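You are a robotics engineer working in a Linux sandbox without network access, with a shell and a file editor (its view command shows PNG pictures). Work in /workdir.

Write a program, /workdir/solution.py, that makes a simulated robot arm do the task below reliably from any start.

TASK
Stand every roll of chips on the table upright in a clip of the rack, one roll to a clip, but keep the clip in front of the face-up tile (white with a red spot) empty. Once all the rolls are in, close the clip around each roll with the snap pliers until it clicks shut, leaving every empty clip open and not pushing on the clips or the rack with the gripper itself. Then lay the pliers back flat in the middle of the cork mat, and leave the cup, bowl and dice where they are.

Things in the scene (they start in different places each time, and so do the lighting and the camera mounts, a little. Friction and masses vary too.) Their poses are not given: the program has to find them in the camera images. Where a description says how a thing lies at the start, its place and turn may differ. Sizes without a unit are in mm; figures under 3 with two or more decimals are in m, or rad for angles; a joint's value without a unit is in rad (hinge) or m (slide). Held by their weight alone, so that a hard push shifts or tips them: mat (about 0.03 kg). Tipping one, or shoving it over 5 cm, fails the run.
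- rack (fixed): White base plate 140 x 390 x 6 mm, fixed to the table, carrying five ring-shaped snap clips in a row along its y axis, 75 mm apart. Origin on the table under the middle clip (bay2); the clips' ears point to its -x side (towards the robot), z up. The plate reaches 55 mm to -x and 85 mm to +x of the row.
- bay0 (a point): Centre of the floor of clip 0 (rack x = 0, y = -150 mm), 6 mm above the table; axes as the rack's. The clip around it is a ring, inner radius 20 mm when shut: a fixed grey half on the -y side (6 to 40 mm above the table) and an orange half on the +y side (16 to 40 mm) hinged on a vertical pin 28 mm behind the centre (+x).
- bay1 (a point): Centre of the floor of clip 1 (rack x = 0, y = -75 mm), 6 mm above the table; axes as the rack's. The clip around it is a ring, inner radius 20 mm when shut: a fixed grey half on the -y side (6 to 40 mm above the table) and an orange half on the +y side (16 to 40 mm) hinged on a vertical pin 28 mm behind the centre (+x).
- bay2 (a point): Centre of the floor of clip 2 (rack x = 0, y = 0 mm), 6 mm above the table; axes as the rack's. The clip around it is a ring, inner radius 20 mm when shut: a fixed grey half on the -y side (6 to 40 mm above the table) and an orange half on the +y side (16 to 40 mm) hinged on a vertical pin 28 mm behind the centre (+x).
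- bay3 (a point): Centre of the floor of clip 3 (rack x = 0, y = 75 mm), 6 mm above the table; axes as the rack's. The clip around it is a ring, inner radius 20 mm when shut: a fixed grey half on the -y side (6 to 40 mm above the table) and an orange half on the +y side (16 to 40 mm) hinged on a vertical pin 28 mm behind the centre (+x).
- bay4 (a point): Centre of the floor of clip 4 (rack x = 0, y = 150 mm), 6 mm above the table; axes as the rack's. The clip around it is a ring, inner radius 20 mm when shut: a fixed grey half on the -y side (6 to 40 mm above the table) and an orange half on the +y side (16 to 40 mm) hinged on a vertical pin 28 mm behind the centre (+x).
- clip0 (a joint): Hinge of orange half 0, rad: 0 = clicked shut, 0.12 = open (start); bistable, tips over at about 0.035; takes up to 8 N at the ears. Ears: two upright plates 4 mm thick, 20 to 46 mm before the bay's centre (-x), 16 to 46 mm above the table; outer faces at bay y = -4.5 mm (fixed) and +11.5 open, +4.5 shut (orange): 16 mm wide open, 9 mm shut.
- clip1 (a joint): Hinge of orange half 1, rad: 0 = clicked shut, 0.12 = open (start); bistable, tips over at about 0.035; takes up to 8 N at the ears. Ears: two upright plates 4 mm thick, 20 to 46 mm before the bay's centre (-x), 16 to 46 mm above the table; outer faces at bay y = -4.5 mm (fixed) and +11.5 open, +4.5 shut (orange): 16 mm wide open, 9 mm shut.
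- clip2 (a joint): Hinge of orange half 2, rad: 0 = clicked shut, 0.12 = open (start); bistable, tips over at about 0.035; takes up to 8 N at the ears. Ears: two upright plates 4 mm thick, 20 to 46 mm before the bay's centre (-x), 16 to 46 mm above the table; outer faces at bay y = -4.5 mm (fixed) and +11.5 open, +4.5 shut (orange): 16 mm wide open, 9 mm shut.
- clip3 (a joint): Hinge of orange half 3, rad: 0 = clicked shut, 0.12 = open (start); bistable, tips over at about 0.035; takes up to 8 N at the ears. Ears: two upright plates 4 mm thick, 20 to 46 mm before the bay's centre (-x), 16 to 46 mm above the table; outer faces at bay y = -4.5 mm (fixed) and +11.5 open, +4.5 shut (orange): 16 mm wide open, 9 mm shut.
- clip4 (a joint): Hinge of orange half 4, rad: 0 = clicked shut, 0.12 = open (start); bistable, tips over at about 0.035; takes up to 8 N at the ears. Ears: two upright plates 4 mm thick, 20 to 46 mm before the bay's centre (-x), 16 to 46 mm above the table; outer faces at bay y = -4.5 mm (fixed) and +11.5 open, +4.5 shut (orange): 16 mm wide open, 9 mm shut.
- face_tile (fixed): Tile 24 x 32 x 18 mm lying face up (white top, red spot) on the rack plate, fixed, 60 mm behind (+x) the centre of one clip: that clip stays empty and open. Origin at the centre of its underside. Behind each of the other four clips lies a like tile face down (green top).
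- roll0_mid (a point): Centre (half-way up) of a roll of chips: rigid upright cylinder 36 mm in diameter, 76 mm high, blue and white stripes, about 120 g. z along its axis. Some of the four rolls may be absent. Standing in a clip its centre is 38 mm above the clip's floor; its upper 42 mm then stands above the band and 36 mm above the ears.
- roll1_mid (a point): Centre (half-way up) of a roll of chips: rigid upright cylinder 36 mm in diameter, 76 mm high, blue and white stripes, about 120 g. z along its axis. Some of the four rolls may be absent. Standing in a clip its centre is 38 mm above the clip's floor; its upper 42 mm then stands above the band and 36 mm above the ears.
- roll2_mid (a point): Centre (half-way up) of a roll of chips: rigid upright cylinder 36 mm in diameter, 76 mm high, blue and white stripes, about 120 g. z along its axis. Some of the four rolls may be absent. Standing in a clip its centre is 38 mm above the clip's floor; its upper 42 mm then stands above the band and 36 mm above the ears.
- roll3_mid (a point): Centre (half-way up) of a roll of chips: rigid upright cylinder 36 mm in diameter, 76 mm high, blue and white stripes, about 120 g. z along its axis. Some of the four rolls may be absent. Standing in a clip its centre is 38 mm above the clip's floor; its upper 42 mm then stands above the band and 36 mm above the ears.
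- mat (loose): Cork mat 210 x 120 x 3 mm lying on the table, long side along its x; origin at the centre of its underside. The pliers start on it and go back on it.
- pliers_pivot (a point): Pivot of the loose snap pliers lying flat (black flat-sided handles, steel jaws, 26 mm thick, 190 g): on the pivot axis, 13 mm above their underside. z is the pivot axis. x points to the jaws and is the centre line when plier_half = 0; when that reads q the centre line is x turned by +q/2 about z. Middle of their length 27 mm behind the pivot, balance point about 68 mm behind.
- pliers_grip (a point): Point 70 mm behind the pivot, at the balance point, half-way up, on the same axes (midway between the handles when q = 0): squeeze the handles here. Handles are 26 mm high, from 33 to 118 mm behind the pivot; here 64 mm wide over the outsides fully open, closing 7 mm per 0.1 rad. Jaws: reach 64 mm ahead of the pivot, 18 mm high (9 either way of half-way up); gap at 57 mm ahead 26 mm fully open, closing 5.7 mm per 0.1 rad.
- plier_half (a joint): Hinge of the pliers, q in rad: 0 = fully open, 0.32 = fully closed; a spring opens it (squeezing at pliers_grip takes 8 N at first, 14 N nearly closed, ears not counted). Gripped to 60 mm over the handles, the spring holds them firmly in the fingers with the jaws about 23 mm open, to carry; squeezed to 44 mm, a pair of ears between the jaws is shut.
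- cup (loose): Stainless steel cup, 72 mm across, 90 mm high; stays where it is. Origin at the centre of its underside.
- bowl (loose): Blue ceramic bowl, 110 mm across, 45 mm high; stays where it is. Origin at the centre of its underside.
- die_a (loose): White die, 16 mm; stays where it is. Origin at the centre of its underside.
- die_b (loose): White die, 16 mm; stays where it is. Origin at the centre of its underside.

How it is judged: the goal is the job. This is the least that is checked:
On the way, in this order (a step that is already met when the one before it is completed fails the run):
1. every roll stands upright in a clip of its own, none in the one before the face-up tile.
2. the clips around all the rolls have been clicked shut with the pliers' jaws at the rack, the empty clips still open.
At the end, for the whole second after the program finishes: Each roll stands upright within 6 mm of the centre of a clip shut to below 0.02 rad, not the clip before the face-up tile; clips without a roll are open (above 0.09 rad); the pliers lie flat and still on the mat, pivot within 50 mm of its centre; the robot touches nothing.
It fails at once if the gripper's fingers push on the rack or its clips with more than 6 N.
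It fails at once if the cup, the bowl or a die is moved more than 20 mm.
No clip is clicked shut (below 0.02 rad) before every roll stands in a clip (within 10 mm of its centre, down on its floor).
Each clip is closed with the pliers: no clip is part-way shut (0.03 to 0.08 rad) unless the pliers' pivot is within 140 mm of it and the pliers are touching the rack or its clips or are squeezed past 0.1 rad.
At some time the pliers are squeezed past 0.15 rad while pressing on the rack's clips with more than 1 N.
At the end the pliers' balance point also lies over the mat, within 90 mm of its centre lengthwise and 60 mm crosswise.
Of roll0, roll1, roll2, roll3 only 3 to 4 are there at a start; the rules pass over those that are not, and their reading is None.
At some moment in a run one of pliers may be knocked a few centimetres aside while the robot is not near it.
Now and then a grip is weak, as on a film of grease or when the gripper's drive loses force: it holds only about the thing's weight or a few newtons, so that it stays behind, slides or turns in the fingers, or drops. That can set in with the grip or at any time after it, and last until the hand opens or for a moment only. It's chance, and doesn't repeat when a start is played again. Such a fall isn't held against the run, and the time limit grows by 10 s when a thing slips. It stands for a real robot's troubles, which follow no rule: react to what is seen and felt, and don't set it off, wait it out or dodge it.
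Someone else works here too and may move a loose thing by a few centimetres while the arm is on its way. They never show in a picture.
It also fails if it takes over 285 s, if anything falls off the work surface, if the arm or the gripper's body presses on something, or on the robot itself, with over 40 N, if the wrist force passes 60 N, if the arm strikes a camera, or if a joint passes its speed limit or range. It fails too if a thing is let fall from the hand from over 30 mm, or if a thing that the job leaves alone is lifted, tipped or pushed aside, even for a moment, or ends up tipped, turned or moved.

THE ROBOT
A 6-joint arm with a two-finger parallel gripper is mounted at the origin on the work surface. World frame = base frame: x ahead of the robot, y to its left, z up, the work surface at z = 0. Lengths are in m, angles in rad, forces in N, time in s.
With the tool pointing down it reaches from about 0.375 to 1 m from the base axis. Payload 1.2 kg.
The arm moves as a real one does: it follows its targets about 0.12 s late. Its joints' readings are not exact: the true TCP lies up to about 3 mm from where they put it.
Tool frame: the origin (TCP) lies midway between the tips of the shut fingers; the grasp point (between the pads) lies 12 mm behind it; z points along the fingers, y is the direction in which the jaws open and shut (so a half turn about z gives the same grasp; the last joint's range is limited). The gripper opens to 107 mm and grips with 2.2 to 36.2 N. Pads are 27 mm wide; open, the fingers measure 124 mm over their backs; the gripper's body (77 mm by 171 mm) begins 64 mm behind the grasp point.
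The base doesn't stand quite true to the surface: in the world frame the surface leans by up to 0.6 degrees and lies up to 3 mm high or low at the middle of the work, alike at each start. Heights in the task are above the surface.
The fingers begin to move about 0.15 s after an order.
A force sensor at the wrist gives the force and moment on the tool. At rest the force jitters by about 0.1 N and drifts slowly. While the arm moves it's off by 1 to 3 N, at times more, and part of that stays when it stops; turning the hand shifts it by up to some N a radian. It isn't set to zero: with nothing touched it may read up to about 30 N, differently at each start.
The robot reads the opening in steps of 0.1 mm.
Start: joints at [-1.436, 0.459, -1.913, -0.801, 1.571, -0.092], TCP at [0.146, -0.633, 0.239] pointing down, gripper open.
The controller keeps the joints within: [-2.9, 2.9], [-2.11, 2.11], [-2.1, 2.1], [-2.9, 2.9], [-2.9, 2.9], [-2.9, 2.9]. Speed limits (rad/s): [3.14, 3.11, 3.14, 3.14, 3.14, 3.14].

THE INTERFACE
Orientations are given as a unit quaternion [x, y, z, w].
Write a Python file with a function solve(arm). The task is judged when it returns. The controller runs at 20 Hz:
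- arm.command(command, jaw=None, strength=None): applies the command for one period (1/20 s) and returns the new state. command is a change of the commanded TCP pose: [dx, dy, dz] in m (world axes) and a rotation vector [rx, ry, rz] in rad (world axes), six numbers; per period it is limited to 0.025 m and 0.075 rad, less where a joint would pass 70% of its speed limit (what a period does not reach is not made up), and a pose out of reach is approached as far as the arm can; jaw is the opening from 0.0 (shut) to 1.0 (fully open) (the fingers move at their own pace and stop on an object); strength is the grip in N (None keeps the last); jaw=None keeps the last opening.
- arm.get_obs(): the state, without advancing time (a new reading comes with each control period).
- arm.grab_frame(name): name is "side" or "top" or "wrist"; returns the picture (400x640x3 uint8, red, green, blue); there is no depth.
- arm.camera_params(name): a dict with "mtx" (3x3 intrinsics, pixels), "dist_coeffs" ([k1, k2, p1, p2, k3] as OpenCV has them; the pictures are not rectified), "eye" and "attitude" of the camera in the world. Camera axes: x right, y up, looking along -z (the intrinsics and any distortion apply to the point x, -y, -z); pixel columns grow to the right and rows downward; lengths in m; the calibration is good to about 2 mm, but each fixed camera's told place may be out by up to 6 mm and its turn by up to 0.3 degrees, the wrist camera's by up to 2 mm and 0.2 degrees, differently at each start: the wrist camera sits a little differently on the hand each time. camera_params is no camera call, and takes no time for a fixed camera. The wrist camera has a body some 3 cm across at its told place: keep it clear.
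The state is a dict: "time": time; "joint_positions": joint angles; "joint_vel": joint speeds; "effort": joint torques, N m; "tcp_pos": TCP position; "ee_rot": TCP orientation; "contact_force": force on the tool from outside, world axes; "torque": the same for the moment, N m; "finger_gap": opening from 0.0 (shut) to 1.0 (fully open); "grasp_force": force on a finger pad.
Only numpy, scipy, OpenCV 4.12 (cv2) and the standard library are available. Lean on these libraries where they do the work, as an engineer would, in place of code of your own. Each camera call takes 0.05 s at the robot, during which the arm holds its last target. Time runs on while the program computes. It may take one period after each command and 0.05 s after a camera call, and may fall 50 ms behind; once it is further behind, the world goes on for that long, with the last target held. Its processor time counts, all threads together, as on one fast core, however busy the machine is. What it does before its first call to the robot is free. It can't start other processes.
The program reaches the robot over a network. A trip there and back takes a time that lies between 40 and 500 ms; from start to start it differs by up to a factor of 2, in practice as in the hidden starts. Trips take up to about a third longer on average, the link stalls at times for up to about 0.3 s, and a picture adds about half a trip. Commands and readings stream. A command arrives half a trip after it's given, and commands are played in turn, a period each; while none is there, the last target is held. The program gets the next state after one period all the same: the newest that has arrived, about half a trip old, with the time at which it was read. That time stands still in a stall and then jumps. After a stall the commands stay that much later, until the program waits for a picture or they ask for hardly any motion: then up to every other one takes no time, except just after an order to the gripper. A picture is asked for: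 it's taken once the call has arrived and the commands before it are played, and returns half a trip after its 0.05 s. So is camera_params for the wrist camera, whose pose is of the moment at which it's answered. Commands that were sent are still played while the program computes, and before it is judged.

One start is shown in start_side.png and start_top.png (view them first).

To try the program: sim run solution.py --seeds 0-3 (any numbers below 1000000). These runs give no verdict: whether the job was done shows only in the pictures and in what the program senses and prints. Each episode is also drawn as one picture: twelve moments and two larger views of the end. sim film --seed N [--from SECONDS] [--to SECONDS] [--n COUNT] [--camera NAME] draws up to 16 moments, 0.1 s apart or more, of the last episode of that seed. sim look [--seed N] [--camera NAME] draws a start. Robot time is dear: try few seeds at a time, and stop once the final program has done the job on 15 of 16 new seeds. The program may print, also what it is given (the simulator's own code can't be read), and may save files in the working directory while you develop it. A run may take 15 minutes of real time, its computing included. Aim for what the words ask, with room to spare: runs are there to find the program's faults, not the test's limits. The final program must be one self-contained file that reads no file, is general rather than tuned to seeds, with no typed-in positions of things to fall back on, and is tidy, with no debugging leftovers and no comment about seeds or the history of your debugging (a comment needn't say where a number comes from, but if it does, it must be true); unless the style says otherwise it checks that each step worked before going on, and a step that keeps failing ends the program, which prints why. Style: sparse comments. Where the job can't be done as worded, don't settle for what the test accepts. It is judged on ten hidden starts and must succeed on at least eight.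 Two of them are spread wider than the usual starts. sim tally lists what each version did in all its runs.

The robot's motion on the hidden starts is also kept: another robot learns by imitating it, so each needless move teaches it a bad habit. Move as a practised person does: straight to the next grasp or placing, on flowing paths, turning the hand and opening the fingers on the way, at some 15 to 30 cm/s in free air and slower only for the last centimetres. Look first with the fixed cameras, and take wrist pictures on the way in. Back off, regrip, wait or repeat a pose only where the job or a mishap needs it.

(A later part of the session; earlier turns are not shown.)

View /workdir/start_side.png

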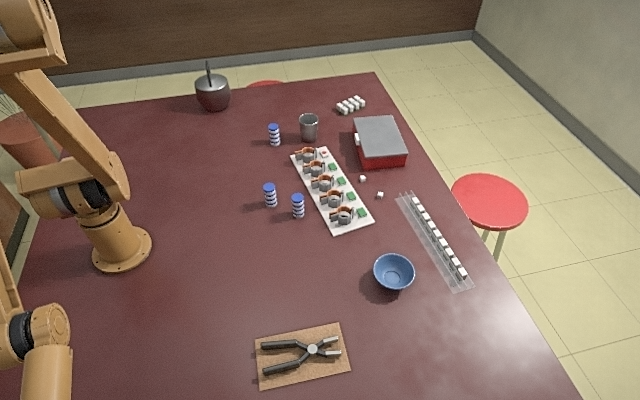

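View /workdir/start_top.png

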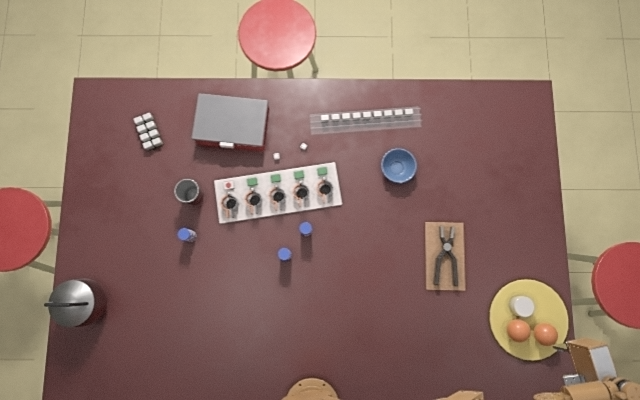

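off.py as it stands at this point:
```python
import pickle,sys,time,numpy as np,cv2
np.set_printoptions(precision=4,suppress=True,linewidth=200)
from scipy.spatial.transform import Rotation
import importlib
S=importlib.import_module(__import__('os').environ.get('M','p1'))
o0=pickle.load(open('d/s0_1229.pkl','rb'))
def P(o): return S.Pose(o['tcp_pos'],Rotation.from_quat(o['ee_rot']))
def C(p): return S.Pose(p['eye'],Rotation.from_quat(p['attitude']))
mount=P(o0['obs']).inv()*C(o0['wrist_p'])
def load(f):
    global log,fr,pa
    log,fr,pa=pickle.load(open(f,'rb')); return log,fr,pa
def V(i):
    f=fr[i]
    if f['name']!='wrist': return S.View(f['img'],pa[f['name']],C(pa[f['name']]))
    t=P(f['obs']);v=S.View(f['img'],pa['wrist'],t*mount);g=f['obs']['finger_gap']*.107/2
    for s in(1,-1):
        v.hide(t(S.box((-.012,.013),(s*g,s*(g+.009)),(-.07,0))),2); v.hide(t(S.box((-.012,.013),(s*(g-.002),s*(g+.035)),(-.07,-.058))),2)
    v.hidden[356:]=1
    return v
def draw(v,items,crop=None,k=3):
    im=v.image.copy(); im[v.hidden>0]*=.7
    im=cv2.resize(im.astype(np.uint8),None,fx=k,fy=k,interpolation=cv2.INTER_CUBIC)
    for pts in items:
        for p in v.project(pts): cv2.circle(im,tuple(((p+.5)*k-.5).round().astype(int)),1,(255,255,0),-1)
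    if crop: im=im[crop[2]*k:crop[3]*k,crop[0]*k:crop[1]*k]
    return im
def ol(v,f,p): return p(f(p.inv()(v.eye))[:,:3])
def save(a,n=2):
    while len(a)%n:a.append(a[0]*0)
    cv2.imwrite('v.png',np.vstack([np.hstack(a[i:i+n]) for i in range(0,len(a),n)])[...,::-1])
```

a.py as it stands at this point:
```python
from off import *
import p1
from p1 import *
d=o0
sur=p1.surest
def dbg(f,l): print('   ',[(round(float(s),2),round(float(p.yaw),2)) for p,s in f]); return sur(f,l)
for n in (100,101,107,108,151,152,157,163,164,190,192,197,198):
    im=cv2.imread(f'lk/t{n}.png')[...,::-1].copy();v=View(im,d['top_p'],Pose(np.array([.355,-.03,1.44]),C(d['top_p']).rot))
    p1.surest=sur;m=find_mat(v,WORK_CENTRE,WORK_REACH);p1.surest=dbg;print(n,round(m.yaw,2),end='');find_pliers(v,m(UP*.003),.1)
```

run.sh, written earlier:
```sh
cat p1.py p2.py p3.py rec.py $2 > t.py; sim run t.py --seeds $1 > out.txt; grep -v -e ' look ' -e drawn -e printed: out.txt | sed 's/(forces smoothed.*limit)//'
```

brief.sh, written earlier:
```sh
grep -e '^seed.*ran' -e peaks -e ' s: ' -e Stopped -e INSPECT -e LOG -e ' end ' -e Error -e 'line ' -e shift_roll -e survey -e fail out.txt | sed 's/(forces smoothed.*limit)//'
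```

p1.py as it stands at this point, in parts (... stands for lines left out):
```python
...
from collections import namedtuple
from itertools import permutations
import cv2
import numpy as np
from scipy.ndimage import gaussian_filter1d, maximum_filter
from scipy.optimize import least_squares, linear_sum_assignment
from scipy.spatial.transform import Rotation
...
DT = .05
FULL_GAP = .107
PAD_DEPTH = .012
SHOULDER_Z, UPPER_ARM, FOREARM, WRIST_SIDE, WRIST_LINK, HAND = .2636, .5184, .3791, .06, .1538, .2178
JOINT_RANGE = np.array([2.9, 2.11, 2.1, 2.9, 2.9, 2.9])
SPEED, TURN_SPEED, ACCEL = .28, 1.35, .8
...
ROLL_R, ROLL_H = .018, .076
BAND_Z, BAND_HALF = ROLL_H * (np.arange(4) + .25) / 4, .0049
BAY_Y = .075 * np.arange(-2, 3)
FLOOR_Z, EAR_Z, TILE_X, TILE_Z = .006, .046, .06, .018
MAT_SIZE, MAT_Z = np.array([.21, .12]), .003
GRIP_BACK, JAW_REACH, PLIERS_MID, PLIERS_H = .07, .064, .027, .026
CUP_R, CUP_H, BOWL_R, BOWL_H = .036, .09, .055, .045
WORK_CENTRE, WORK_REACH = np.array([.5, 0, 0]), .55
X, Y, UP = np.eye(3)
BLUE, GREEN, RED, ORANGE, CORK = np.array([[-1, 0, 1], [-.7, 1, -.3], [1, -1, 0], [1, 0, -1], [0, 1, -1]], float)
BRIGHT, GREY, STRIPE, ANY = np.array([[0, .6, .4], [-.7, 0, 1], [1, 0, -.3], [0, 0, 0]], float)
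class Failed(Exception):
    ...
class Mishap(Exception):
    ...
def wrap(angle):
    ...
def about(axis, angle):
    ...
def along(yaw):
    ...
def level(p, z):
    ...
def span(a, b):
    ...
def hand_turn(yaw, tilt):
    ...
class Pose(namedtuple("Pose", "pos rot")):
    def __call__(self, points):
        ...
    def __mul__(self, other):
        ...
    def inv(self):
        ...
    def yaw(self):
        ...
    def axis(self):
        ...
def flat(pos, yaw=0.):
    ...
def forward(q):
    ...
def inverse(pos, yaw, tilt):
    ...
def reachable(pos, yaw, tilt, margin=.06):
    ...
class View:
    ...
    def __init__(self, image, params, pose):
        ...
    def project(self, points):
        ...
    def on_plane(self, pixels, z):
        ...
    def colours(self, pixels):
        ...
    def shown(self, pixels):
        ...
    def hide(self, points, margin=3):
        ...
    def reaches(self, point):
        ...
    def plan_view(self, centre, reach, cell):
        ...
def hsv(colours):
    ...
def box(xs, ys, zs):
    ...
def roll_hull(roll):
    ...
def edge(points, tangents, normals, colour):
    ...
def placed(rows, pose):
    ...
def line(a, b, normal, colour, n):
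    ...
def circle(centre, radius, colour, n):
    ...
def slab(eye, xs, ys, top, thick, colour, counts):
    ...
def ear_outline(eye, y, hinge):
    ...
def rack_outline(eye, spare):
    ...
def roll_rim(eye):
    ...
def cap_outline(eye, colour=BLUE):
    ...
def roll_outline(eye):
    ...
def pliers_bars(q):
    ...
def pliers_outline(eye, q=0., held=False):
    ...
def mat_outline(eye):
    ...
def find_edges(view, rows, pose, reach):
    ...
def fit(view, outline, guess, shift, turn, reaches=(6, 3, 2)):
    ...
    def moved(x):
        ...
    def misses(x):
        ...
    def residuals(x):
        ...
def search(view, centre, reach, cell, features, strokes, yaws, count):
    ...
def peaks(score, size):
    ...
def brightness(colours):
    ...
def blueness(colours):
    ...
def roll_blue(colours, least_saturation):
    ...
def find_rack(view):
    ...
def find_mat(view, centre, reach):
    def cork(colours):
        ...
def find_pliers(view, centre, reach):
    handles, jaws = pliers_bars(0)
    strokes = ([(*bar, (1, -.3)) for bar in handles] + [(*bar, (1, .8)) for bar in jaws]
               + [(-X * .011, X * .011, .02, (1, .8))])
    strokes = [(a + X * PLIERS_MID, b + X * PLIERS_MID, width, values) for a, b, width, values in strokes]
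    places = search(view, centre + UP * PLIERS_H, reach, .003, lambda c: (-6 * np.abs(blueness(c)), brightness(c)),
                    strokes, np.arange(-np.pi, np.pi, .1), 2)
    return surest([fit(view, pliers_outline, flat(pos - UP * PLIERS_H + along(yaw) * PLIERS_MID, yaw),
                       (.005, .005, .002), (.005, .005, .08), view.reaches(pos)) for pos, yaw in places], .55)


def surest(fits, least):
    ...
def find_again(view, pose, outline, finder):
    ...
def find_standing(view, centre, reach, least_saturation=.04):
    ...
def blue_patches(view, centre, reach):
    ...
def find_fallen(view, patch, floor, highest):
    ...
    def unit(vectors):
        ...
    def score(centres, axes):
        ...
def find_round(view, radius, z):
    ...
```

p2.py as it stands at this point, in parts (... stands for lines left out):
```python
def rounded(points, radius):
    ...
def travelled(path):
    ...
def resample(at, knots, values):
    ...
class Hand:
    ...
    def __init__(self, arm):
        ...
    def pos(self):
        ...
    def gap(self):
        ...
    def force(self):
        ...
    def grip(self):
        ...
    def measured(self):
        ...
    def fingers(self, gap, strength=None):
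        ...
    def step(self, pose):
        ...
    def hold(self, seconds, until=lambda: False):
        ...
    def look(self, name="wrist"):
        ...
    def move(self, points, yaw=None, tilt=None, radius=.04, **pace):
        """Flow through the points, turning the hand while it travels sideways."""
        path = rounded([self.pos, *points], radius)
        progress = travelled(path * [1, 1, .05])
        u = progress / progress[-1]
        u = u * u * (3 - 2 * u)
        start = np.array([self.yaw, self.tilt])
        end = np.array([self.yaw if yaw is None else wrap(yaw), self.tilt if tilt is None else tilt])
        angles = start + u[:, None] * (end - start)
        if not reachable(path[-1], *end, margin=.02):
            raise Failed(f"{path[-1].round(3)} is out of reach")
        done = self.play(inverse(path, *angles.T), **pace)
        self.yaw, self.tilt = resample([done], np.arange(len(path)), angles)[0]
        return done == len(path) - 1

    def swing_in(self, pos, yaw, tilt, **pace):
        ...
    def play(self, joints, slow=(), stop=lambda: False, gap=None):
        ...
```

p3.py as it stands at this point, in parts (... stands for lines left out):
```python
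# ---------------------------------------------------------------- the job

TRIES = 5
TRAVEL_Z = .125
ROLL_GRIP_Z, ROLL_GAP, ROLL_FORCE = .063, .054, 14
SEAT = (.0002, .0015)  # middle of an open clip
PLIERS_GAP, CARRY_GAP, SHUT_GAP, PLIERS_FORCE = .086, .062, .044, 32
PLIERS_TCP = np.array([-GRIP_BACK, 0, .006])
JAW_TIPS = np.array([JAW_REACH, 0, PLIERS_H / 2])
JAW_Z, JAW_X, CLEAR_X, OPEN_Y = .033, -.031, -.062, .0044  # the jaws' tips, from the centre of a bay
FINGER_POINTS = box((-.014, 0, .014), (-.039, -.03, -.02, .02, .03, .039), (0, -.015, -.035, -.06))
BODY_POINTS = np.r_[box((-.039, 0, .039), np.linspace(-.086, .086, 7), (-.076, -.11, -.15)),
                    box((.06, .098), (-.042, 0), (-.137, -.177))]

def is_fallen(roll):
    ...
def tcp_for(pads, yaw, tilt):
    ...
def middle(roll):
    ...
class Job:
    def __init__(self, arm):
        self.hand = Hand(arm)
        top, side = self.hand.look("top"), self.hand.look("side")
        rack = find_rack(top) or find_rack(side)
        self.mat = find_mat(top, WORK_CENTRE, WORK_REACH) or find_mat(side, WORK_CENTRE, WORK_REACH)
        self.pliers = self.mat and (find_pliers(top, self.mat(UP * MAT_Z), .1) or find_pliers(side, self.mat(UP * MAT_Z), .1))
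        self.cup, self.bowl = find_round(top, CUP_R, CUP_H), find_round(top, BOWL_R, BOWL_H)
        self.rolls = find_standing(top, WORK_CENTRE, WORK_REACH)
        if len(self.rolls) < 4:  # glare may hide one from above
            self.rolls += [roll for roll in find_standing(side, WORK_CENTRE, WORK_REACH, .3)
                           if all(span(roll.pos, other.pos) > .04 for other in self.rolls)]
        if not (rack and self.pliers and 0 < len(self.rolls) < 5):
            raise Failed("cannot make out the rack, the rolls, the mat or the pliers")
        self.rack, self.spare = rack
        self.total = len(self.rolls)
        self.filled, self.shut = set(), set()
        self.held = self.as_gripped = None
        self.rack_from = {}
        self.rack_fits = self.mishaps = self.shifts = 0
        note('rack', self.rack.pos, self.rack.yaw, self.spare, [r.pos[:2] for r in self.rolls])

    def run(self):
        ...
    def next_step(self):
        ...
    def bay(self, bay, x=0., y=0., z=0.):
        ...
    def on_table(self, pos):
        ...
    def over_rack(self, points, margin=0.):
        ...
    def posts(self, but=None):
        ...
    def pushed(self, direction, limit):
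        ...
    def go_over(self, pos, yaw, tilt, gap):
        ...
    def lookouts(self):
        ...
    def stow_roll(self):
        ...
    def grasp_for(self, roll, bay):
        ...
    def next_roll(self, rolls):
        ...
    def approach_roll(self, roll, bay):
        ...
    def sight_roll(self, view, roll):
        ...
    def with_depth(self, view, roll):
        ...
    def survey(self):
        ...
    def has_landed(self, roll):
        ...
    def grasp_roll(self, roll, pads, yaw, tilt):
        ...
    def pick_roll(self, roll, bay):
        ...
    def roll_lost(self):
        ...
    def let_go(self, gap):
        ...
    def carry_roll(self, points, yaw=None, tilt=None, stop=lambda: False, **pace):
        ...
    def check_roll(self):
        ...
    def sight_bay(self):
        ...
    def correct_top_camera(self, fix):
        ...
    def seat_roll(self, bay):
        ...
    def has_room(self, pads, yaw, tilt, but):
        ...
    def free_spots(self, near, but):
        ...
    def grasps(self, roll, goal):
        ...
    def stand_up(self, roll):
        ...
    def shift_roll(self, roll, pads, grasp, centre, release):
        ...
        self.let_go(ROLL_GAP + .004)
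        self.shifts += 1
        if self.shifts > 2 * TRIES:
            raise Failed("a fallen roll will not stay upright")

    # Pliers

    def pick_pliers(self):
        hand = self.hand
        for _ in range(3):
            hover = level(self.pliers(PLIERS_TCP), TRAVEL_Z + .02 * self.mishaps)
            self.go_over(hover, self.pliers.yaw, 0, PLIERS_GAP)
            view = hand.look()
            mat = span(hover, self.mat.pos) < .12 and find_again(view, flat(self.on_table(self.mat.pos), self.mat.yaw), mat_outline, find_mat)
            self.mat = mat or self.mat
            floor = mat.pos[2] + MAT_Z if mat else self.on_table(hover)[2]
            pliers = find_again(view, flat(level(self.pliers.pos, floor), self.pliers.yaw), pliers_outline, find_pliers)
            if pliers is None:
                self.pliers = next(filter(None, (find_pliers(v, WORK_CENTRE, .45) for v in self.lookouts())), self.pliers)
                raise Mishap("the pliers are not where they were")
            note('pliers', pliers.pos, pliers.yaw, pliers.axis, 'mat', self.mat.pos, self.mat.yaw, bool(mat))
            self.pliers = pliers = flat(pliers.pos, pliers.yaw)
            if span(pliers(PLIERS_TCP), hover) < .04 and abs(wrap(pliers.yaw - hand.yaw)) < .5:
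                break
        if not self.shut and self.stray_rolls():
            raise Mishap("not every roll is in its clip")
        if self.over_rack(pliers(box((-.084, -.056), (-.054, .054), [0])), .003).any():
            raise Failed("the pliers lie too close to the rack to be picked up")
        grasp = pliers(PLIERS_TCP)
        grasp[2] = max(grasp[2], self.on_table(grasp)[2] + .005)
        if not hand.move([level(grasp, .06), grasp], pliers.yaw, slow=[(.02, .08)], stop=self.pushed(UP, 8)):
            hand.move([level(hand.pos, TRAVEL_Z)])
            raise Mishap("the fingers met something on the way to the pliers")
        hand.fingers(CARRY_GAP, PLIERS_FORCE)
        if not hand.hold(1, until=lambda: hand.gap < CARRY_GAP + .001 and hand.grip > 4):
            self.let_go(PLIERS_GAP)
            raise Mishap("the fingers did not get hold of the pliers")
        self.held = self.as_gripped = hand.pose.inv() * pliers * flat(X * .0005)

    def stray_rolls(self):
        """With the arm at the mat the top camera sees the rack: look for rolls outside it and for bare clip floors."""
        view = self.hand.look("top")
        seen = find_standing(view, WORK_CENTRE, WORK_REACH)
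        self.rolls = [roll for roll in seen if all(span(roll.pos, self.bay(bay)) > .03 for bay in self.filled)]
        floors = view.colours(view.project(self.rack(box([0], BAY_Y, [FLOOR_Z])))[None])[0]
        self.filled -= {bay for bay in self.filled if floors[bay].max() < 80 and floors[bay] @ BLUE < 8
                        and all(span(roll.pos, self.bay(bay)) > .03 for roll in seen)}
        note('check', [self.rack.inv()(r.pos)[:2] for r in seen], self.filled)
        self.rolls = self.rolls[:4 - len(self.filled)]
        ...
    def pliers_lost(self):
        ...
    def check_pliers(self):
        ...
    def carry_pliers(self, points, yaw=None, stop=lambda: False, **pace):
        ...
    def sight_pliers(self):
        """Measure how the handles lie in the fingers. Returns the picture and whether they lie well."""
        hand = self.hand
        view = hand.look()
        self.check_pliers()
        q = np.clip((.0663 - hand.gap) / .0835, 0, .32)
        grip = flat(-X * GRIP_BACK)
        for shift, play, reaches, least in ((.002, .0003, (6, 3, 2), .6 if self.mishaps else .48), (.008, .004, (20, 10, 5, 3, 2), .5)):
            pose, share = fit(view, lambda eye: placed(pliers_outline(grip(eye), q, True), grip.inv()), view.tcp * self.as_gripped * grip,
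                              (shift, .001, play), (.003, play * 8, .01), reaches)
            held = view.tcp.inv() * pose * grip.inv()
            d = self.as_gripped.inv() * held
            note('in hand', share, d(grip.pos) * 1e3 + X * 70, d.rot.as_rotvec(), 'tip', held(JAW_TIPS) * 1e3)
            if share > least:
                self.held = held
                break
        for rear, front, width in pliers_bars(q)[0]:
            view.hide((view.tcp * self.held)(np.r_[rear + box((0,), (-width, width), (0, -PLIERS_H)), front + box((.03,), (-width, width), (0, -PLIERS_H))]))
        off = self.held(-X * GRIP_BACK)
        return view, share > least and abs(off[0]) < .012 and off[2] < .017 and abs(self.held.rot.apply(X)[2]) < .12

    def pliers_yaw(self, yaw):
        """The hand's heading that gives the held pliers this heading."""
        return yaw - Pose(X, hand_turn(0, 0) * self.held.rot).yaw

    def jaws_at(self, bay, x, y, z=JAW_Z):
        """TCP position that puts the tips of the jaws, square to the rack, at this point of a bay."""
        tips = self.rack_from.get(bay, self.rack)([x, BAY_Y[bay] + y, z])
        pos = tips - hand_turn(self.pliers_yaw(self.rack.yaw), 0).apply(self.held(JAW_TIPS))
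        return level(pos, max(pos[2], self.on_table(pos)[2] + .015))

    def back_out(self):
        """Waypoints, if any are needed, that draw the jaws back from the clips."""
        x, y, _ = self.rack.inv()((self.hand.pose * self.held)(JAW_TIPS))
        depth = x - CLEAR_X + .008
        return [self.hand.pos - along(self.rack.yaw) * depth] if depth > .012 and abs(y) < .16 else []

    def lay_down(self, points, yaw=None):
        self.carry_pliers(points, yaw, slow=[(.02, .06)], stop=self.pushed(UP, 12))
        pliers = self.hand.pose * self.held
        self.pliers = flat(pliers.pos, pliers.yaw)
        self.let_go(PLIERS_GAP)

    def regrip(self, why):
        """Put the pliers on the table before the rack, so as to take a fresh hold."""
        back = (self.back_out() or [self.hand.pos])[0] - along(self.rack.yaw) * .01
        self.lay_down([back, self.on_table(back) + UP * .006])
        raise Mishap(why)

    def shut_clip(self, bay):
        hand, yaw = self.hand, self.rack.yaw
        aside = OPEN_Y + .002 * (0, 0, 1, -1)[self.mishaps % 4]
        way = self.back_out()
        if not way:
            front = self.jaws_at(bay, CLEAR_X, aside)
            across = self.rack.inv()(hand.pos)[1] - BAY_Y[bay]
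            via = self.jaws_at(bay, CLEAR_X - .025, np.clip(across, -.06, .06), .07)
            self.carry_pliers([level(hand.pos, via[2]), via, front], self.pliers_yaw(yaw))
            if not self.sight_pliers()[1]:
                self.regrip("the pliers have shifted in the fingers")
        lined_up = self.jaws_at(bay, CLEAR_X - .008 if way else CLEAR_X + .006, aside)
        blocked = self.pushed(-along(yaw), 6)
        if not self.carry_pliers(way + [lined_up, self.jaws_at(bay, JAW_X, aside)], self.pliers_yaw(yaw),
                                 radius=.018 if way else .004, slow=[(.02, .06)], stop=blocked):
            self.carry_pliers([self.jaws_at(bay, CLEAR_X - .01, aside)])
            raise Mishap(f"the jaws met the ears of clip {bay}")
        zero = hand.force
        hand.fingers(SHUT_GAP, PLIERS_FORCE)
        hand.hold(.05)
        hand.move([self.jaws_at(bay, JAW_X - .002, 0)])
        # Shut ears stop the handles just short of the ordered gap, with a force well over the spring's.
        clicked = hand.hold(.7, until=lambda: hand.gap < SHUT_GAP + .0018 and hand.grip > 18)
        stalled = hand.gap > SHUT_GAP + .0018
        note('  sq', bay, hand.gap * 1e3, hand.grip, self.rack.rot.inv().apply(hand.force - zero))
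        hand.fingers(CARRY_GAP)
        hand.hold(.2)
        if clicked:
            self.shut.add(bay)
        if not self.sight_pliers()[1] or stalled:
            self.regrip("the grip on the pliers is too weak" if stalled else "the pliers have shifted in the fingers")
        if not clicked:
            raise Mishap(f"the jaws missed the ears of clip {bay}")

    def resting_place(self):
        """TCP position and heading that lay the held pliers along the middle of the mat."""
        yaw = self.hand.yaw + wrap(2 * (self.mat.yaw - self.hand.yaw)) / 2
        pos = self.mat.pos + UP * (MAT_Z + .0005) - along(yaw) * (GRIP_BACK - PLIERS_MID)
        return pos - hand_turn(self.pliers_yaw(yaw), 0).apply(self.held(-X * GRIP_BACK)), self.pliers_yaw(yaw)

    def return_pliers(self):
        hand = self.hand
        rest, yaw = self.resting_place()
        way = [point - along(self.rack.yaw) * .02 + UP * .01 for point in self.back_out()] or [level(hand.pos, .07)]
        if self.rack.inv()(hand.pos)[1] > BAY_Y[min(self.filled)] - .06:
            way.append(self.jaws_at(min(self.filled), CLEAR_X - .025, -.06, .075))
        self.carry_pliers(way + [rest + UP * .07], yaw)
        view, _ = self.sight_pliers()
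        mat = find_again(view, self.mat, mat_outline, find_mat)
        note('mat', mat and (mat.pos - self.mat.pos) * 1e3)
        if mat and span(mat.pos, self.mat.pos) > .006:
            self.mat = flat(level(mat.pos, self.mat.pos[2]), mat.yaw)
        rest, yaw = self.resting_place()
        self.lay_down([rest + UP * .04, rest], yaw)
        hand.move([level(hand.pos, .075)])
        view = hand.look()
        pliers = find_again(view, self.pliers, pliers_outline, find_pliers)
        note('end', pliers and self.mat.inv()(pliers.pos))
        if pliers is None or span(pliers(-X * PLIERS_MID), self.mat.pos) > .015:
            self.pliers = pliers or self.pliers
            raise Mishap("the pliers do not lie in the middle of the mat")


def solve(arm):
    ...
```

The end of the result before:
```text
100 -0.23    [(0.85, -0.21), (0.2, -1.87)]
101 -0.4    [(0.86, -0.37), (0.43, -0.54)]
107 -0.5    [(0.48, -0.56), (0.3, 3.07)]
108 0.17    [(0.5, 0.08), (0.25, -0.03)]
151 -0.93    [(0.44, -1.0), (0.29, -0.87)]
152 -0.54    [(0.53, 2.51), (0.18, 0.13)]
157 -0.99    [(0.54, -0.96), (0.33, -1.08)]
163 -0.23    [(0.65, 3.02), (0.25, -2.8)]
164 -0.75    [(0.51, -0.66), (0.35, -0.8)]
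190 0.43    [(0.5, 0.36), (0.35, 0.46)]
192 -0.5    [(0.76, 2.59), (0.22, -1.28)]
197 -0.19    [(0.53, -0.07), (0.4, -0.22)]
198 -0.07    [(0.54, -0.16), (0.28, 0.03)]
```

```bash
cd /workdir; python3 - <<'E'
def rep(s,a,b):
    assert a in s,a
    return s.replace(a,b)
s=open('p1.py').read()
s=rep(s,"for pos, yaw in places], .55)","for pos, yaw in places], .38)")
open('p1.py','w').write(s)
s=open('p2.py').read()
s=rep(s,'''        start = np.array([self.yaw, self.tilt])
        end = np.array([self.yaw if yaw is None else wrap(yaw), self.tilt if tilt is None else tilt])
''','''        start = np.array([self.yaw, self.tilt])
        end = np.array([self.yaw if yaw is None else yaw, self.tilt if tilt is None else tilt])
        base = inverse(path[-1], *end)[0]
        end[0] = base + wrap(end[0] - base)
''')
s=rep(s,"done = self.play(inverse(path, *angles.T), **pace)","done = self.play(np.unwrap(inverse(path, *angles.T), axis=0), **pace)")
open('p2.py','w').write(s)
s=open('p3.py').read()
s=rep(s,"WORK_REACH, .3)","WORK_REACH, .24)")
s=rep(s,'''            self.go_over(hover, self.pliers.yaw, 0, PLIERS_GAP)
''','''            self.go_over(hover, self.yaw_over(self.pliers), 0, PLIERS_GAP)
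''')
s=rep(s,"abs(wrap(pliers.yaw - hand.yaw)) < .5","abs(wrap(self.yaw_over(pliers) - hand.yaw)) < .5")
s=rep(s,"if not hand.move([level(grasp, .06), grasp], pliers.yaw,","if not hand.move([level(grasp, .06), grasp], self.yaw_over(pliers),")
s=rep(s,'''    def pick_pliers(self):''','''    def yaw_over(self, pliers):
        """The hand faces the jaws, unless they point so nearly at the base that its last joint cannot follow."""
        return pliers.yaw + np.pi * (abs(inverse(pliers(PLIERS_TCP), pliers.yaw, 0)[5]) > JOINT_RANGE[5] - .06)

    def pick_pliers(self):''')
s=rep(s,'''pliers * flat(X * .0005)
''','''pliers * flat(X * .0005)
        if abs(wrap(pliers.yaw - hand.yaw)) > np.pi / 2:
            self.turn_pliers()

    def turn_pliers(self):
        """Pliers held the wrong way round are laid down turned, to be gripped the right way."""
        hand = self.hand
        spot = hand.pos
        self.carry_pliers([spot + UP * .015])
        self.carry_pliers([spot + UP * .016], inverse(spot, hand.yaw, 0)[0] + .55 * np.sign(-inverse(spot, hand.yaw, 0)[5]))
        self.lay_down([spot + UP * .0005])
''')
s=rep(s,"np.clip(across, -.06, .06), .07)","np.clip(across, -.06, .06), self.swing_height(yaw))")
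s=rep(s,'''    def lay_down''','''    def swing_height(self, yaw):
        """Pliers that have far to turn sweep a wide circle, so they go over the rolls."""
        return .115 if abs(wrap(yaw - self.hand.yaw)) > 1.1 else .07

    def lay_down''')
s=rep(s,"or [level(hand.pos, .07)]","or [level(hand.pos, self.swing_height(yaw))]")
s=rep(s,"CLEAR_X - .025, -.06, .075))","CLEAR_X - .025, -.06, self.swing_height(yaw)))")
open('p3.py','w').write(s)
E
cat > a.py <<'E'
from off import *
from p1 import *
import glob
d=o0;R=[]
for f in sorted(glob.glob('lk/t*.png')):
    im=cv2.imread(f)[...,::-1].copy();v=View(im,d['top_p'],Pose(np.array([.355,-.03,1.44]),C(d['top_p']).rot))
    k,sp=find_rack(v);m=find_mat(v,WORK_CENTRE,WORK_REACH);p=m and find_pliers(v,m(UP*.003),.1)
    r=min(span(k([-.165,y,0]),0) for i,y in enumerate(BAY_Y) if i!=sp)
    if r<.4 or abs(p.yaw)>1.4 or abs(k.yaw)>.5: print(f,round(r,3),k.pos,round(k.yaw,2),inverse(p(-X*.07),p.yaw,0)[5].round(2))
for f in glob.glob('d/r23[78]*.pkl')+glob.glob('d/s*.pkl'):
    if '/s' in f: q=pickle.load(open(f,'rb'));w=View(q['side'],q['side_p'],C(q['side_p']));v=View(q['top'],q['top_p'],C(q['top_p']))
    else: load(f);v,w=V(0),V(1)
    print((len(find_standing(v,WORK_CENTRE,WORK_REACH)),len(find_standing(w,WORK_CENTRE,WORK_REACH,.24))),end=' ')
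E
python3 a.py
```

```text
lk/t103.png 0.467 [0.65   0.1238 0.    ] 0.51 -0.47
lk/t140.png 0.4 [ 0.6187 -0.0086  0.    ] -0.59 -0.66
lk/t144.png 0.379 [0.5719 0.0135 0.    ] -0.3 -0.52
lk/t148.png 0.367 [0.538  0.0067 0.    ] 0.2 -0.68
lk/t152.png 0.385 [0.5742 0.0407 0.    ] 0.37 2.99
lk/t155.png 0.354 [0.5461 0.0094 0.    ] -0.31 -0.63
lk/t158.png 0.307 [ 0.5159 -0.0188  0.    ] -0.51 -0.85
lk/t163.png 0.467 [0.621  0.1176 0.    ] 0.2 2.76
lk/t186.png 0.449 [ 0.6288 -0.0339  0.    ] -0.52 0.05
lk/t191.png 0.393 [0.565  0.1121 0.    ] 0.45 -0.54
lk/t192.png 0.373 [ 0.5791 -0.0245  0.    ] -0.48 2.98
lk/t193.png 0.41 [ 0.6185 -0.0509  0.    ] -0.55 -0.27
lk/t195.png 0.388 [ 0.5972 -0.0785  0.    ] -0.64 -0.55
(3, 3) (3, 1) (3, 3) (4, 4) (3, 3) (4, 0) (4, 4) (3, 3) (4, 4) (3, 3) (4, 4) (4, 4) (3, 3) (4, 0) (3, 3) (3, 1) (4, 4) (4, 4) (4, 3) (4, 4)
```

```bash
cd /workdir; python3 - <<'E'
def rep(s,a,b):
    assert a in s,a
    return s.replace(a,b)
s=open('p3.py').read()
s=rep(s,"PLIERS_TCP = np.array([-GRIP_BACK, 0, .006])","PLIERS_PADS = np.array([-GRIP_BACK, 0, .018])")
s=s.replace("PLIERS_TCP","PLIERS_PADS")
s=rep(s,'''    def yaw_over(self, pliers):''','''    def pliers_tilt(self):
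        """Clips near the base are only in reach with the fingers swung back."""
        pads = np.array([self.bay(bay, CLEAR_X - .012 - JAW_REACH - GRIP_BACK, 0, .035) for bay in self.filled])
        for tilt in -np.arange(0, .5, .05):
            if reachable(pads + hand_turn(self.rack.yaw, tilt).apply(UP * PAD_DEPTH), self.rack.yaw, tilt, .04).all():
                return tilt
        raise Failed("the clips are too near the base for the pliers")

    def yaw_over(self, pliers):''')
s=rep(s,'''        hand = self.hand
        for _ in range(3):
            hover = level(self.pliers''','''        hand, tilt = self.hand, self.pliers_tilt()
        for _ in range(3):
            hover = level(self.pliers''')
s=rep(s,"self.yaw_over(self.pliers), 0, PLIERS_GAP)","self.yaw_over(self.pliers), tilt, PLIERS_GAP)")
s=rep(s,'''        grasp = pliers(PLIERS_PADS)
        grasp[2] = max(grasp[2], self.on_table(grasp)[2] + .005)
''','''        grasp = tcp_for(pliers(PLIERS_PADS), self.yaw_over(pliers), tilt).pos
        grasp[2] = max(grasp[2], self.on_table(grasp)[2] + .005) + .01 * abs(tilt)
''')
s=rep(s,'''        off = self.held(-X * GRIP_BACK)
        return view, share > least and abs(off[0]) < .012 and off[2] < .017 and abs(self.held.rot.apply(X)[2]) < .12''',
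'''        slip = (self.as_gripped * grip).inv() * self.held * grip
        return view, share > least and np.linalg.norm(slip.pos) < .012 and slip.rot.magnitude() < .12''')
s=rep(s,"Pose(X, hand_turn(0, 0) * self.held.rot).yaw","Pose(X, hand_turn(0, self.hand.tilt) * self.held.rot).yaw")
s=rep(s,"hand_turn(self.pliers_yaw(self.rack.yaw), 0)","hand_turn(self.pliers_yaw(self.rack.yaw), self.hand.tilt)")
s=rep(s,"hand_turn(self.pliers_yaw(yaw), 0)","hand_turn(self.pliers_yaw(yaw), self.hand.tilt)")
s=rep(s,"self.lay_down([back, self.on_table(back) + UP * .006])","underside = (self.hand.pose * self.as_gripped)(-X * GRIP_BACK)\n        self.lay_down([back, self.on_table(back) + UP * (self.hand.pos - underside)[2]])")
s=rep(s,"def regrip(self, why):","def regrip(self, why):")
s=rep(s,"(self.back_out() or [self.hand.pos])[0] - along(self.rack.yaw) * .01","(self.back_out() or [self.hand.pos - along(self.rack.yaw) * .008])[0]")
open('p3.py','w').write(s)
E
sh run.sh 158,152,163,192,195,107,151,35 >/dev/null; sh brief.sh; grep -e ' pliers \[' -e ' sq ' -e '^seed.*ran' out.txt
```

```text
seed 158: ran (53.92 s, 0.69 s of it while the program computed)
  peaks : {'wrist_N': 3.74, 'joint_speed': 0.38}; upsets: ['roll0 was moved 27 mm at 6.4 s', 'pliers knocked at 51.3 s']
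    50.0 #18 end [ 0.0269 -0.0001  0.0023]
    INSPECT spare 4 total 4 [(0.02, [0.8]), (0.01, [0.9]), (0.01, [2.3]), (0.01, [1.7]), (0.13, [])]
    LOG /workdir/d/r24325_25281.pkl
seed 152: ran (61.58 s, 1.08 s of it while the program computed)
  peaks : {'wrist_N': 4.07, 'joint_speed': 0.43}; upsets: ['roll0 was moved 19 mm at 5.2 s']
    57.3 #20 end [ 0.0262 -0.0001  0.0029]
    INSPECT spare 1 total 4 [(0.0, [0.3]), (0.12, []), (0.0, []), (0.0, [2.4]), (0.0, [3.3])]
    LOG /workdir/d/r24329_25282.pkl
seed 163: ran (53.49 s, 0.92 s of it while the program computed)
  peaks : {'wrist_N': 3.85, 'joint_speed': 0.41}
    49.5 #18 end [ 0.0256 -0.0001  0.0027]
    INSPECT spare 4 total 4 [(0.01, [0.6]), (0.01, [1.5]), (0.0, [2.0]), (0.01, [2.5]), (0.13, [])]
    LOG /workdir/d/r24322_25283.pkl
seed 192: ran (52.37 s, 0.82 s of it while the program computed)
  peaks : {'wrist_N': 4.01, 'joint_speed': 0.43}
    48.6 #17 end [ 0.0263 -0.0008  0.0036]
    INSPECT spare 1 total 3 [(0.12, []), (0.12, []), (0.0, [1.8]), (0.01, [2.7]), (0.01, [3.4])]
    LOG /workdir/d/r24326_25284.pkl
seed 195: ran (53.69 s, 0.72 s of it while the program computed)
  peaks : {'wrist_N': 3.92, 'joint_speed': 0.35}; upsets: ['roll0 was moved 17 mm at 16.3 s']
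    49.6 #18 end [0.026  0.0001 0.0035]
    INSPECT spare 1 total 4 [(0.01, [0.9]), (0.13, []), (0.01, [1.8]), (0.01, [2.5]), (0.01, [3.5])]
    LOG /workdir/d/r24383_29495.pkl
seed 107: ran (55.4 s, 1.07 s of it while the program computed)
  peaks : {'wrist_N': 4.81, 'joint_speed': 0.38}; upsets: ['pliers knocked at 16.4 s']
    26.3 s: a roll slipped from the fingers
    51.1 #19 end [ 0.0256 -0.0008  0.0028]
    INSPECT spare 1 total 4 [(0.0, [0.6]), (0.12, []), (0.0, [1.5]), (0.0, [2.4]), (0.0, [2.8])]
    LOG /workdir/d/r24392_29825.pkl
seed 151: ran (46.62 s, 1.1 s of it while the program computed)
  peaks : {'wrist_N': 3.39, 'joint_speed': 0.36}; upsets: ['pliers knocked at 12.2 s']
    42.4 #15 end [ 0.0261 -0.001   0.0025]
    INSPECT spare 0 total 3 [(0.13, []), (0.13, []), (0.01, [1.1]), (0.01, []), (0.01, [2.8])]
    LOG /workdir/d/r24374_29828.pkl
seed 35: ran (47.05 s, 1.4 s of it while the program computed)
  peaks : {'wrist_N': 5.0, 'joint_speed': 0.36}; upsets: ['roll0 was moved 22 mm at 5.5 s']
    42.7 #17 end [ 0.0257 -0.001   0.0032]
    INSPECT spare 1 total 3 [(0.13, []), (0.13, []), (0.0, [1.6]), (0.0, [2.3]), (0.01, [2.7])]
    LOG /workdir/d/r24379_30060.pkl
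seed 158: ran (53.92 s, 0.69 s of it while the program computed)
    32.5 #10 pliers [ 0.3876 -0.3297 -0.0021] -0.0702 [-0.0006  0.0004  1.    ] mat [ 0.3507 -0.3311 -0.0038] -0.035 True
    37.8 #12   sq 0 45.5883 18.4095 [ 0.6888 -1.6623 -0.9032]
    40.0 #13   sq 1 45.5883 18.4341 [-0.9191 -1.8047  0.0779]
    42.2 #14   sq 2 45.5883 18.4671 [-0.1605 -2.2064 -0.124 ]
    44.3 #15   sq 3 45.5883 18.4985 [-1.6044 -2.3569  0.3058]
seed 152: ran (61.58 s, 1.08 s of it while the program computed)
    30.5 #10 pliers [ 0.3583 -0.2933 -0.0002] 2.5055 [ 0.006 -0.004  1.   ] mat [ 0.3678 -0.3245 -0.0023] -0.5497 True
    38.0 #12 pliers [ 0.3505 -0.3183 -0.0001] 2.8959 [ 0.0008 -0.0006  1.    ] mat [ 0.3723 -0.3256 -0.002 ] -0.5558 True
    45.0 #14   sq 0 44.9027 22.4115 [1.26   0.3941 0.0183]
    47.5 #15   sq 2 44.9027 22.7197 [-0.2558 -2.2475 -0.0083]
    49.8 #16   sq 3 44.9027 22.7519 [0.5501 0.0317 0.0823]
    52.0 #17   sq 4 44.9027 22.9492 [-0.2572 -0.941  -0.5548]
seed 163: ran (53.49 s, 0.92 s of it while the program computed)
    31.4 #10 pliers [ 0.414  -0.1882 -0.001 ] 2.9914 [ 0.0015 -0.0007  1.    ] mat [ 0.4476 -0.1846 -0.0029] -0.2354 True
    38.3 #12   sq 0 45.5883 18.5505 [-1.1978 -1.7742  0.4167]
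    40.5 #13   sq 1 44.9027 25.2904 [ 0.4629 -2.5371  0.5062]
    42.8 #14   sq 2 44.9027 24.6467 [-0.014  -1.118  -0.3059]
    44.9 #15   sq 3 45.5883 18.2408 [-0.1998 -2.3796 -0.3034]
seed 192: ran (52.37 s, 0.82 s of it while the program computed)
    24.9 #8 pliers [ 0.4677 -0.3141 -0.0025] 2.6074 [ 0.0022 -0.001   1.    ] mat [ 0.4874 -0.3352 -0.004 ] -0.4788 True
    32.2 #10 pliers [ 0.4603 -0.3403 -0.0012] 3.0044 [ 0.0014 -0.001   1.    ] mat [ 0.4896 -0.3352 -0.0047] -0.4851 True
    38.9 #12   sq 2 45.5883 18.5644 [-1.4331 -3.149  -0.2342]
    41.0 #13   sq 3 45.5883 18.923 [-2.179  -2.8365 -0.0891]
    43.3 #14   sq 4 45.017 25.2359 [-0.9149 -0.2735  0.6545]
seed 195: ran (53.69 s, 0.72 s of it while the program computed)
    31.6 #10 pliers [ 0.3973 -0.3624  0.001 ] -0.3324 [-0.0017  0.0007  1.    ] mat [ 0.381  -0.3541 -0.0025] -0.2171 True
    36.9 #12   sq 0 45.2455 22.5747 [-1.326  -0.139  -0.2129]
    39.4 #13   sq 2 45.3597 20.7337 [-0.1425  1.3934  0.3523]
    41.8 #14   sq 3 45.2455 22.5612 [-0.872  -0.3218 -0.0376]
    44.1 #15   sq 4 45.2455 22.5067 [-0.9792 -0.0791 -0.8107]
seed 107: ran (55.4 s, 1.07 s of it while the program computed)
    33.9 #11 pliers [ 0.5498 -0.2749 -0.0014] -0.432 [-0.0045  0.0015  1.    ] mat [ 0.5201 -0.2658 -0.0035] -0.4933 True
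    39.0 #13   sq 0 44.9027 22.7439 [1.4554 1.5757 0.0463]
    41.5 #14   sq 2 45.017 22.0208 [-0.2189  0.056  -0.741 ]
    43.7 #15   sq 3 44.9027 22.9713 [-1.1175  1.4985  0.3455]
    45.9 #16   sq 4 44.9027 22.9549 [ 0.0285  0.7331 -0.3773]
seed 151: ran (46.62 s, 1.1 s of it while the program computed)
    26.5 #8 pliers [ 0.5023 -0.3967  0.    ] -1.3083 [0.0004 0.0022 1.    ] mat [ 0.5251 -0.3761 -0.0027] -0.8891 True
    32.5 #10   sq 2 45.017 23.8458 [-0.1623  0.065   0.2903]
    34.8 #11   sq 3 45.017 23.9127 [-1.0048  0.3145  0.1703]
    37.0 #12   sq 4 45.017 23.9775 [-0.6431  0.207  -0.9797]
seed 35: ran (47.05 s, 1.4 s of it while the program computed)
    27.9 #10 pliers [ 0.3566 -0.3599 -0.002 ] -1.0227 [-0.0002  0.0001  1.    ] mat [ 0.3386 -0.3358 -0.0046] -0.953 True
    33.1 #12   sq 2 45.3597 19.5495 [ 1.3105 -2.3295 -0.7156]
    35.3 #13   sq 3 45.3597 19.6541 [-0.6088 -2.6311 -0.9   ]
    37.5 #14   sq 4 44.9027 25.6665 [-1.6059 -1.6871  0.9689]
```

```bash
cd /workdir; cat > a.py <<'E'
from off import *
import glob
for f in sorted(glob.glob('d/r23[1578]*.pkl')+glob.glob('d/r24*.pkl')):
    log,fr,pa=load(f);out=[]
    for i,l in enumerate(log):
        if l[1] is not None and abs(l[1]*107-44)<.01:
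            w=[(x[3]['grasp_force'],x[3]['finger_gap']*107) for x in log[i:i+28]];out.append('%.1f/%.1f'%max(w))
    if out: print(f,*out)
ims=[load(f)[1][-1]['img'] for f in('d/r24329_25282.pkl','d/r24374_29828.pkl')];save(ims)
E
python3 a.py
cat > tam3.py <<'E'

def _sc(self,bay):
    h=self.hand; h.move([h.pos+UP*.03]); h.fingers(SHUT_GAP,PLIERS_FORCE)
    for i in range(14): h.hold(.05); note('air',h.gap*1e3,h.grip)
    raise Failed('test over')
Job.shut_clip=_sc
_i0=Job.__init__
def _i2(self,a):
    _i0(self,a); self.rolls=[]; self.total=1; self.filled={2}; self.stray_rolls=lambda:False
Job.__init__=_i2
E
sh run.sh 1,4,30 tam3.py | grep -e air -e Error | awk '{printf "%s/%s ",$4,$5} NR%14==0{print ""}'
```

View /workdir/v.png

```text
d/r23184_15549.pkl 27.7/44.7 27.0/44.7 27.1/44.7
d/r23185_15556.pkl 25.8/44.6 25.5/44.6 25.9/44.6 26.0/44.6
d/r23186_15548.pkl 29.5/44.7 28.9/44.7 29.0/44.7 29.2/44.7
d/r23589_2614.pkl 27.2/44.7 7.6/62.2 26.9/44.7 26.6/44.7
d/r23591_2617.pkl 28.8/44.7 10.3/58.5 28.1/44.7 27.8/44.7
d/r23598_2615.pkl 30.5/44.7 7.7/62.2 28.7/44.7 28.7/44.7
d/r23756_8037.pkl 25.0/44.6 25.3/44.6 25.5/44.6
d/r23762_8036.pkl 26.4/44.7 25.7/44.6 25.8/44.6 26.3/44.6
d/r23770_8035.pkl 27.5/44.7 27.5/44.7 27.2/44.7 27.2/44.7
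d/r23779_8034.pkl 29.5/44.7 29.8/44.7 30.0/44.7 29.4/44.7
d/r23815_13674.pkl 28.0/44.7 27.8/44.7 27.9/44.7
d/r24322_25283.pkl 28.3/44.7 28.1/44.7 28.2/44.7 28.3/44.7
d/r24325_25281.pkl 29.1/44.7 29.4/44.7 29.6/44.7 29.7/44.7
d/r24326_25284.pkl 28.5/44.7 29.0/44.7 28.7/44.7
d/r24329_25282.pkl 25.8/44.6 26.3/44.7 26.2/44.6 26.4/44.7
d/r24374_29828.pkl 28.4/44.7 28.5/44.7 28.6/44.7
d/r24379_30060.pkl 28.3/44.7 28.6/44.7 28.7/44.7
d/r24383_29495.pkl 29.7/44.7 29.6/44.7 29.8/44.7 29.6/44.7
d/r24392_29825.pkl 26.2/44.6 26.6/44.7 26.7/44.7 26.7/44.7
62.1554/7.6993 62.1554/7.6997 62.1554/7.6991 62.1554/7.6993 62.1554/7.6993 58.7277/8.6398 50.9583/13.82 46.6166/15.3183 45.1312/15.7467 44.6742/15.8922 44.4457/15.9411 44.4457/15.9595 44.3314/15.9664 44.3314/15.9664 
62.1554/7.566 62.1554/7.5659 62.1554/7.5661 62.1554/7.5669 60.6701/8.0113 53.7004/10.6496 47.6449/14.5183 45.7025/15.0513 44.7885/15.308 44.4457/15.3761 44.4457/15.4 44.3314/15.4079 44.3314/15.4104 44.3314/15.4113 
62.1554/7.6643 62.1554/7.6639 62.1554/7.6644 62.1554/7.6644 61.9269/7.7838 56.4426/9.1784 49.0159/14.4747 45.931/15.3761 44.9027/15.6696 44.5599/15.7698 44.4457/15.8046 44.4457/15.8158 44.3314/15.8206 44.3314/15.8217
```

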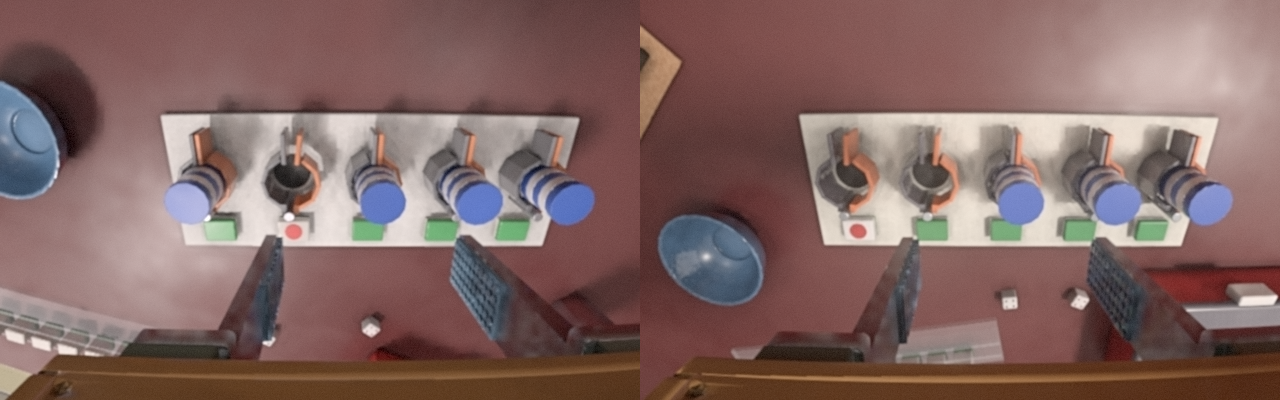

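```bash
cd /workdir; sed -i 's/hand.grip > 18)/hand.grip > 20.5)/' p3.py; cat > a.py <<'E'
from off import *
from p1 import *
ims=[]
for f in('d/r24329_25282.pkl','d/r24374_29828.pkl'):
    log,fr,pa=load(f);v=V(len(fr)-1);c=level(P(fr[-1]['obs']).pos,.005)
    points,colours,shown=v.plan_view(c+UP*.076,.22,.002);m=roll_blue(colours,.04)&shown
    depth=cv2.distanceTransform(m.astype(np.uint8),cv2.DIST_L2,5)*.002
    for i in peaks(cv2.GaussianBlur(depth*(depth>.011),(0,0),1),15):
        r,s=fit(v,cap_outline,flat(points[i]-UP*ROLL_H),(.005,.005,.0003),1e-4,v.reaches(points[i]));print(points[i],depth[i],s,(r.pos-points[i])[:2])
    ims.append(cv2.resize(np.where(m[...,None],colours,0).astype(np.uint8),None,fx=3,fy=3))
save(ims)
E
python3 a.py
```

View /workdir/v.png

```text
[0.5302 0.1224 0.081 ] 0.0191814 0.8666666666666667 [-0.0004  0.0013]
[0.5022 0.1904 0.081 ] 0.018000001 1.0 [0.001  0.0045]
[ 0.6082 -0.0896  0.081 ] 0.0183938 0.8166666666666667 [ 0.0011 -0.0006]
[0.5542 0.0504 0.081 ] 0.018000001 0.6166666666666667 [0.0032 0.0026]
[0.6504 0.1023 0.081 ] 0.0183938 0.6 [0.0032 0.0037]
[0.6584 0.1763 0.081 ] 0.0175752 0.9666666666666667 [0.0012 0.0029]
[0.6404 0.0283 0.081 ] 0.0168 0.65 [0.0045 0.0009]
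```

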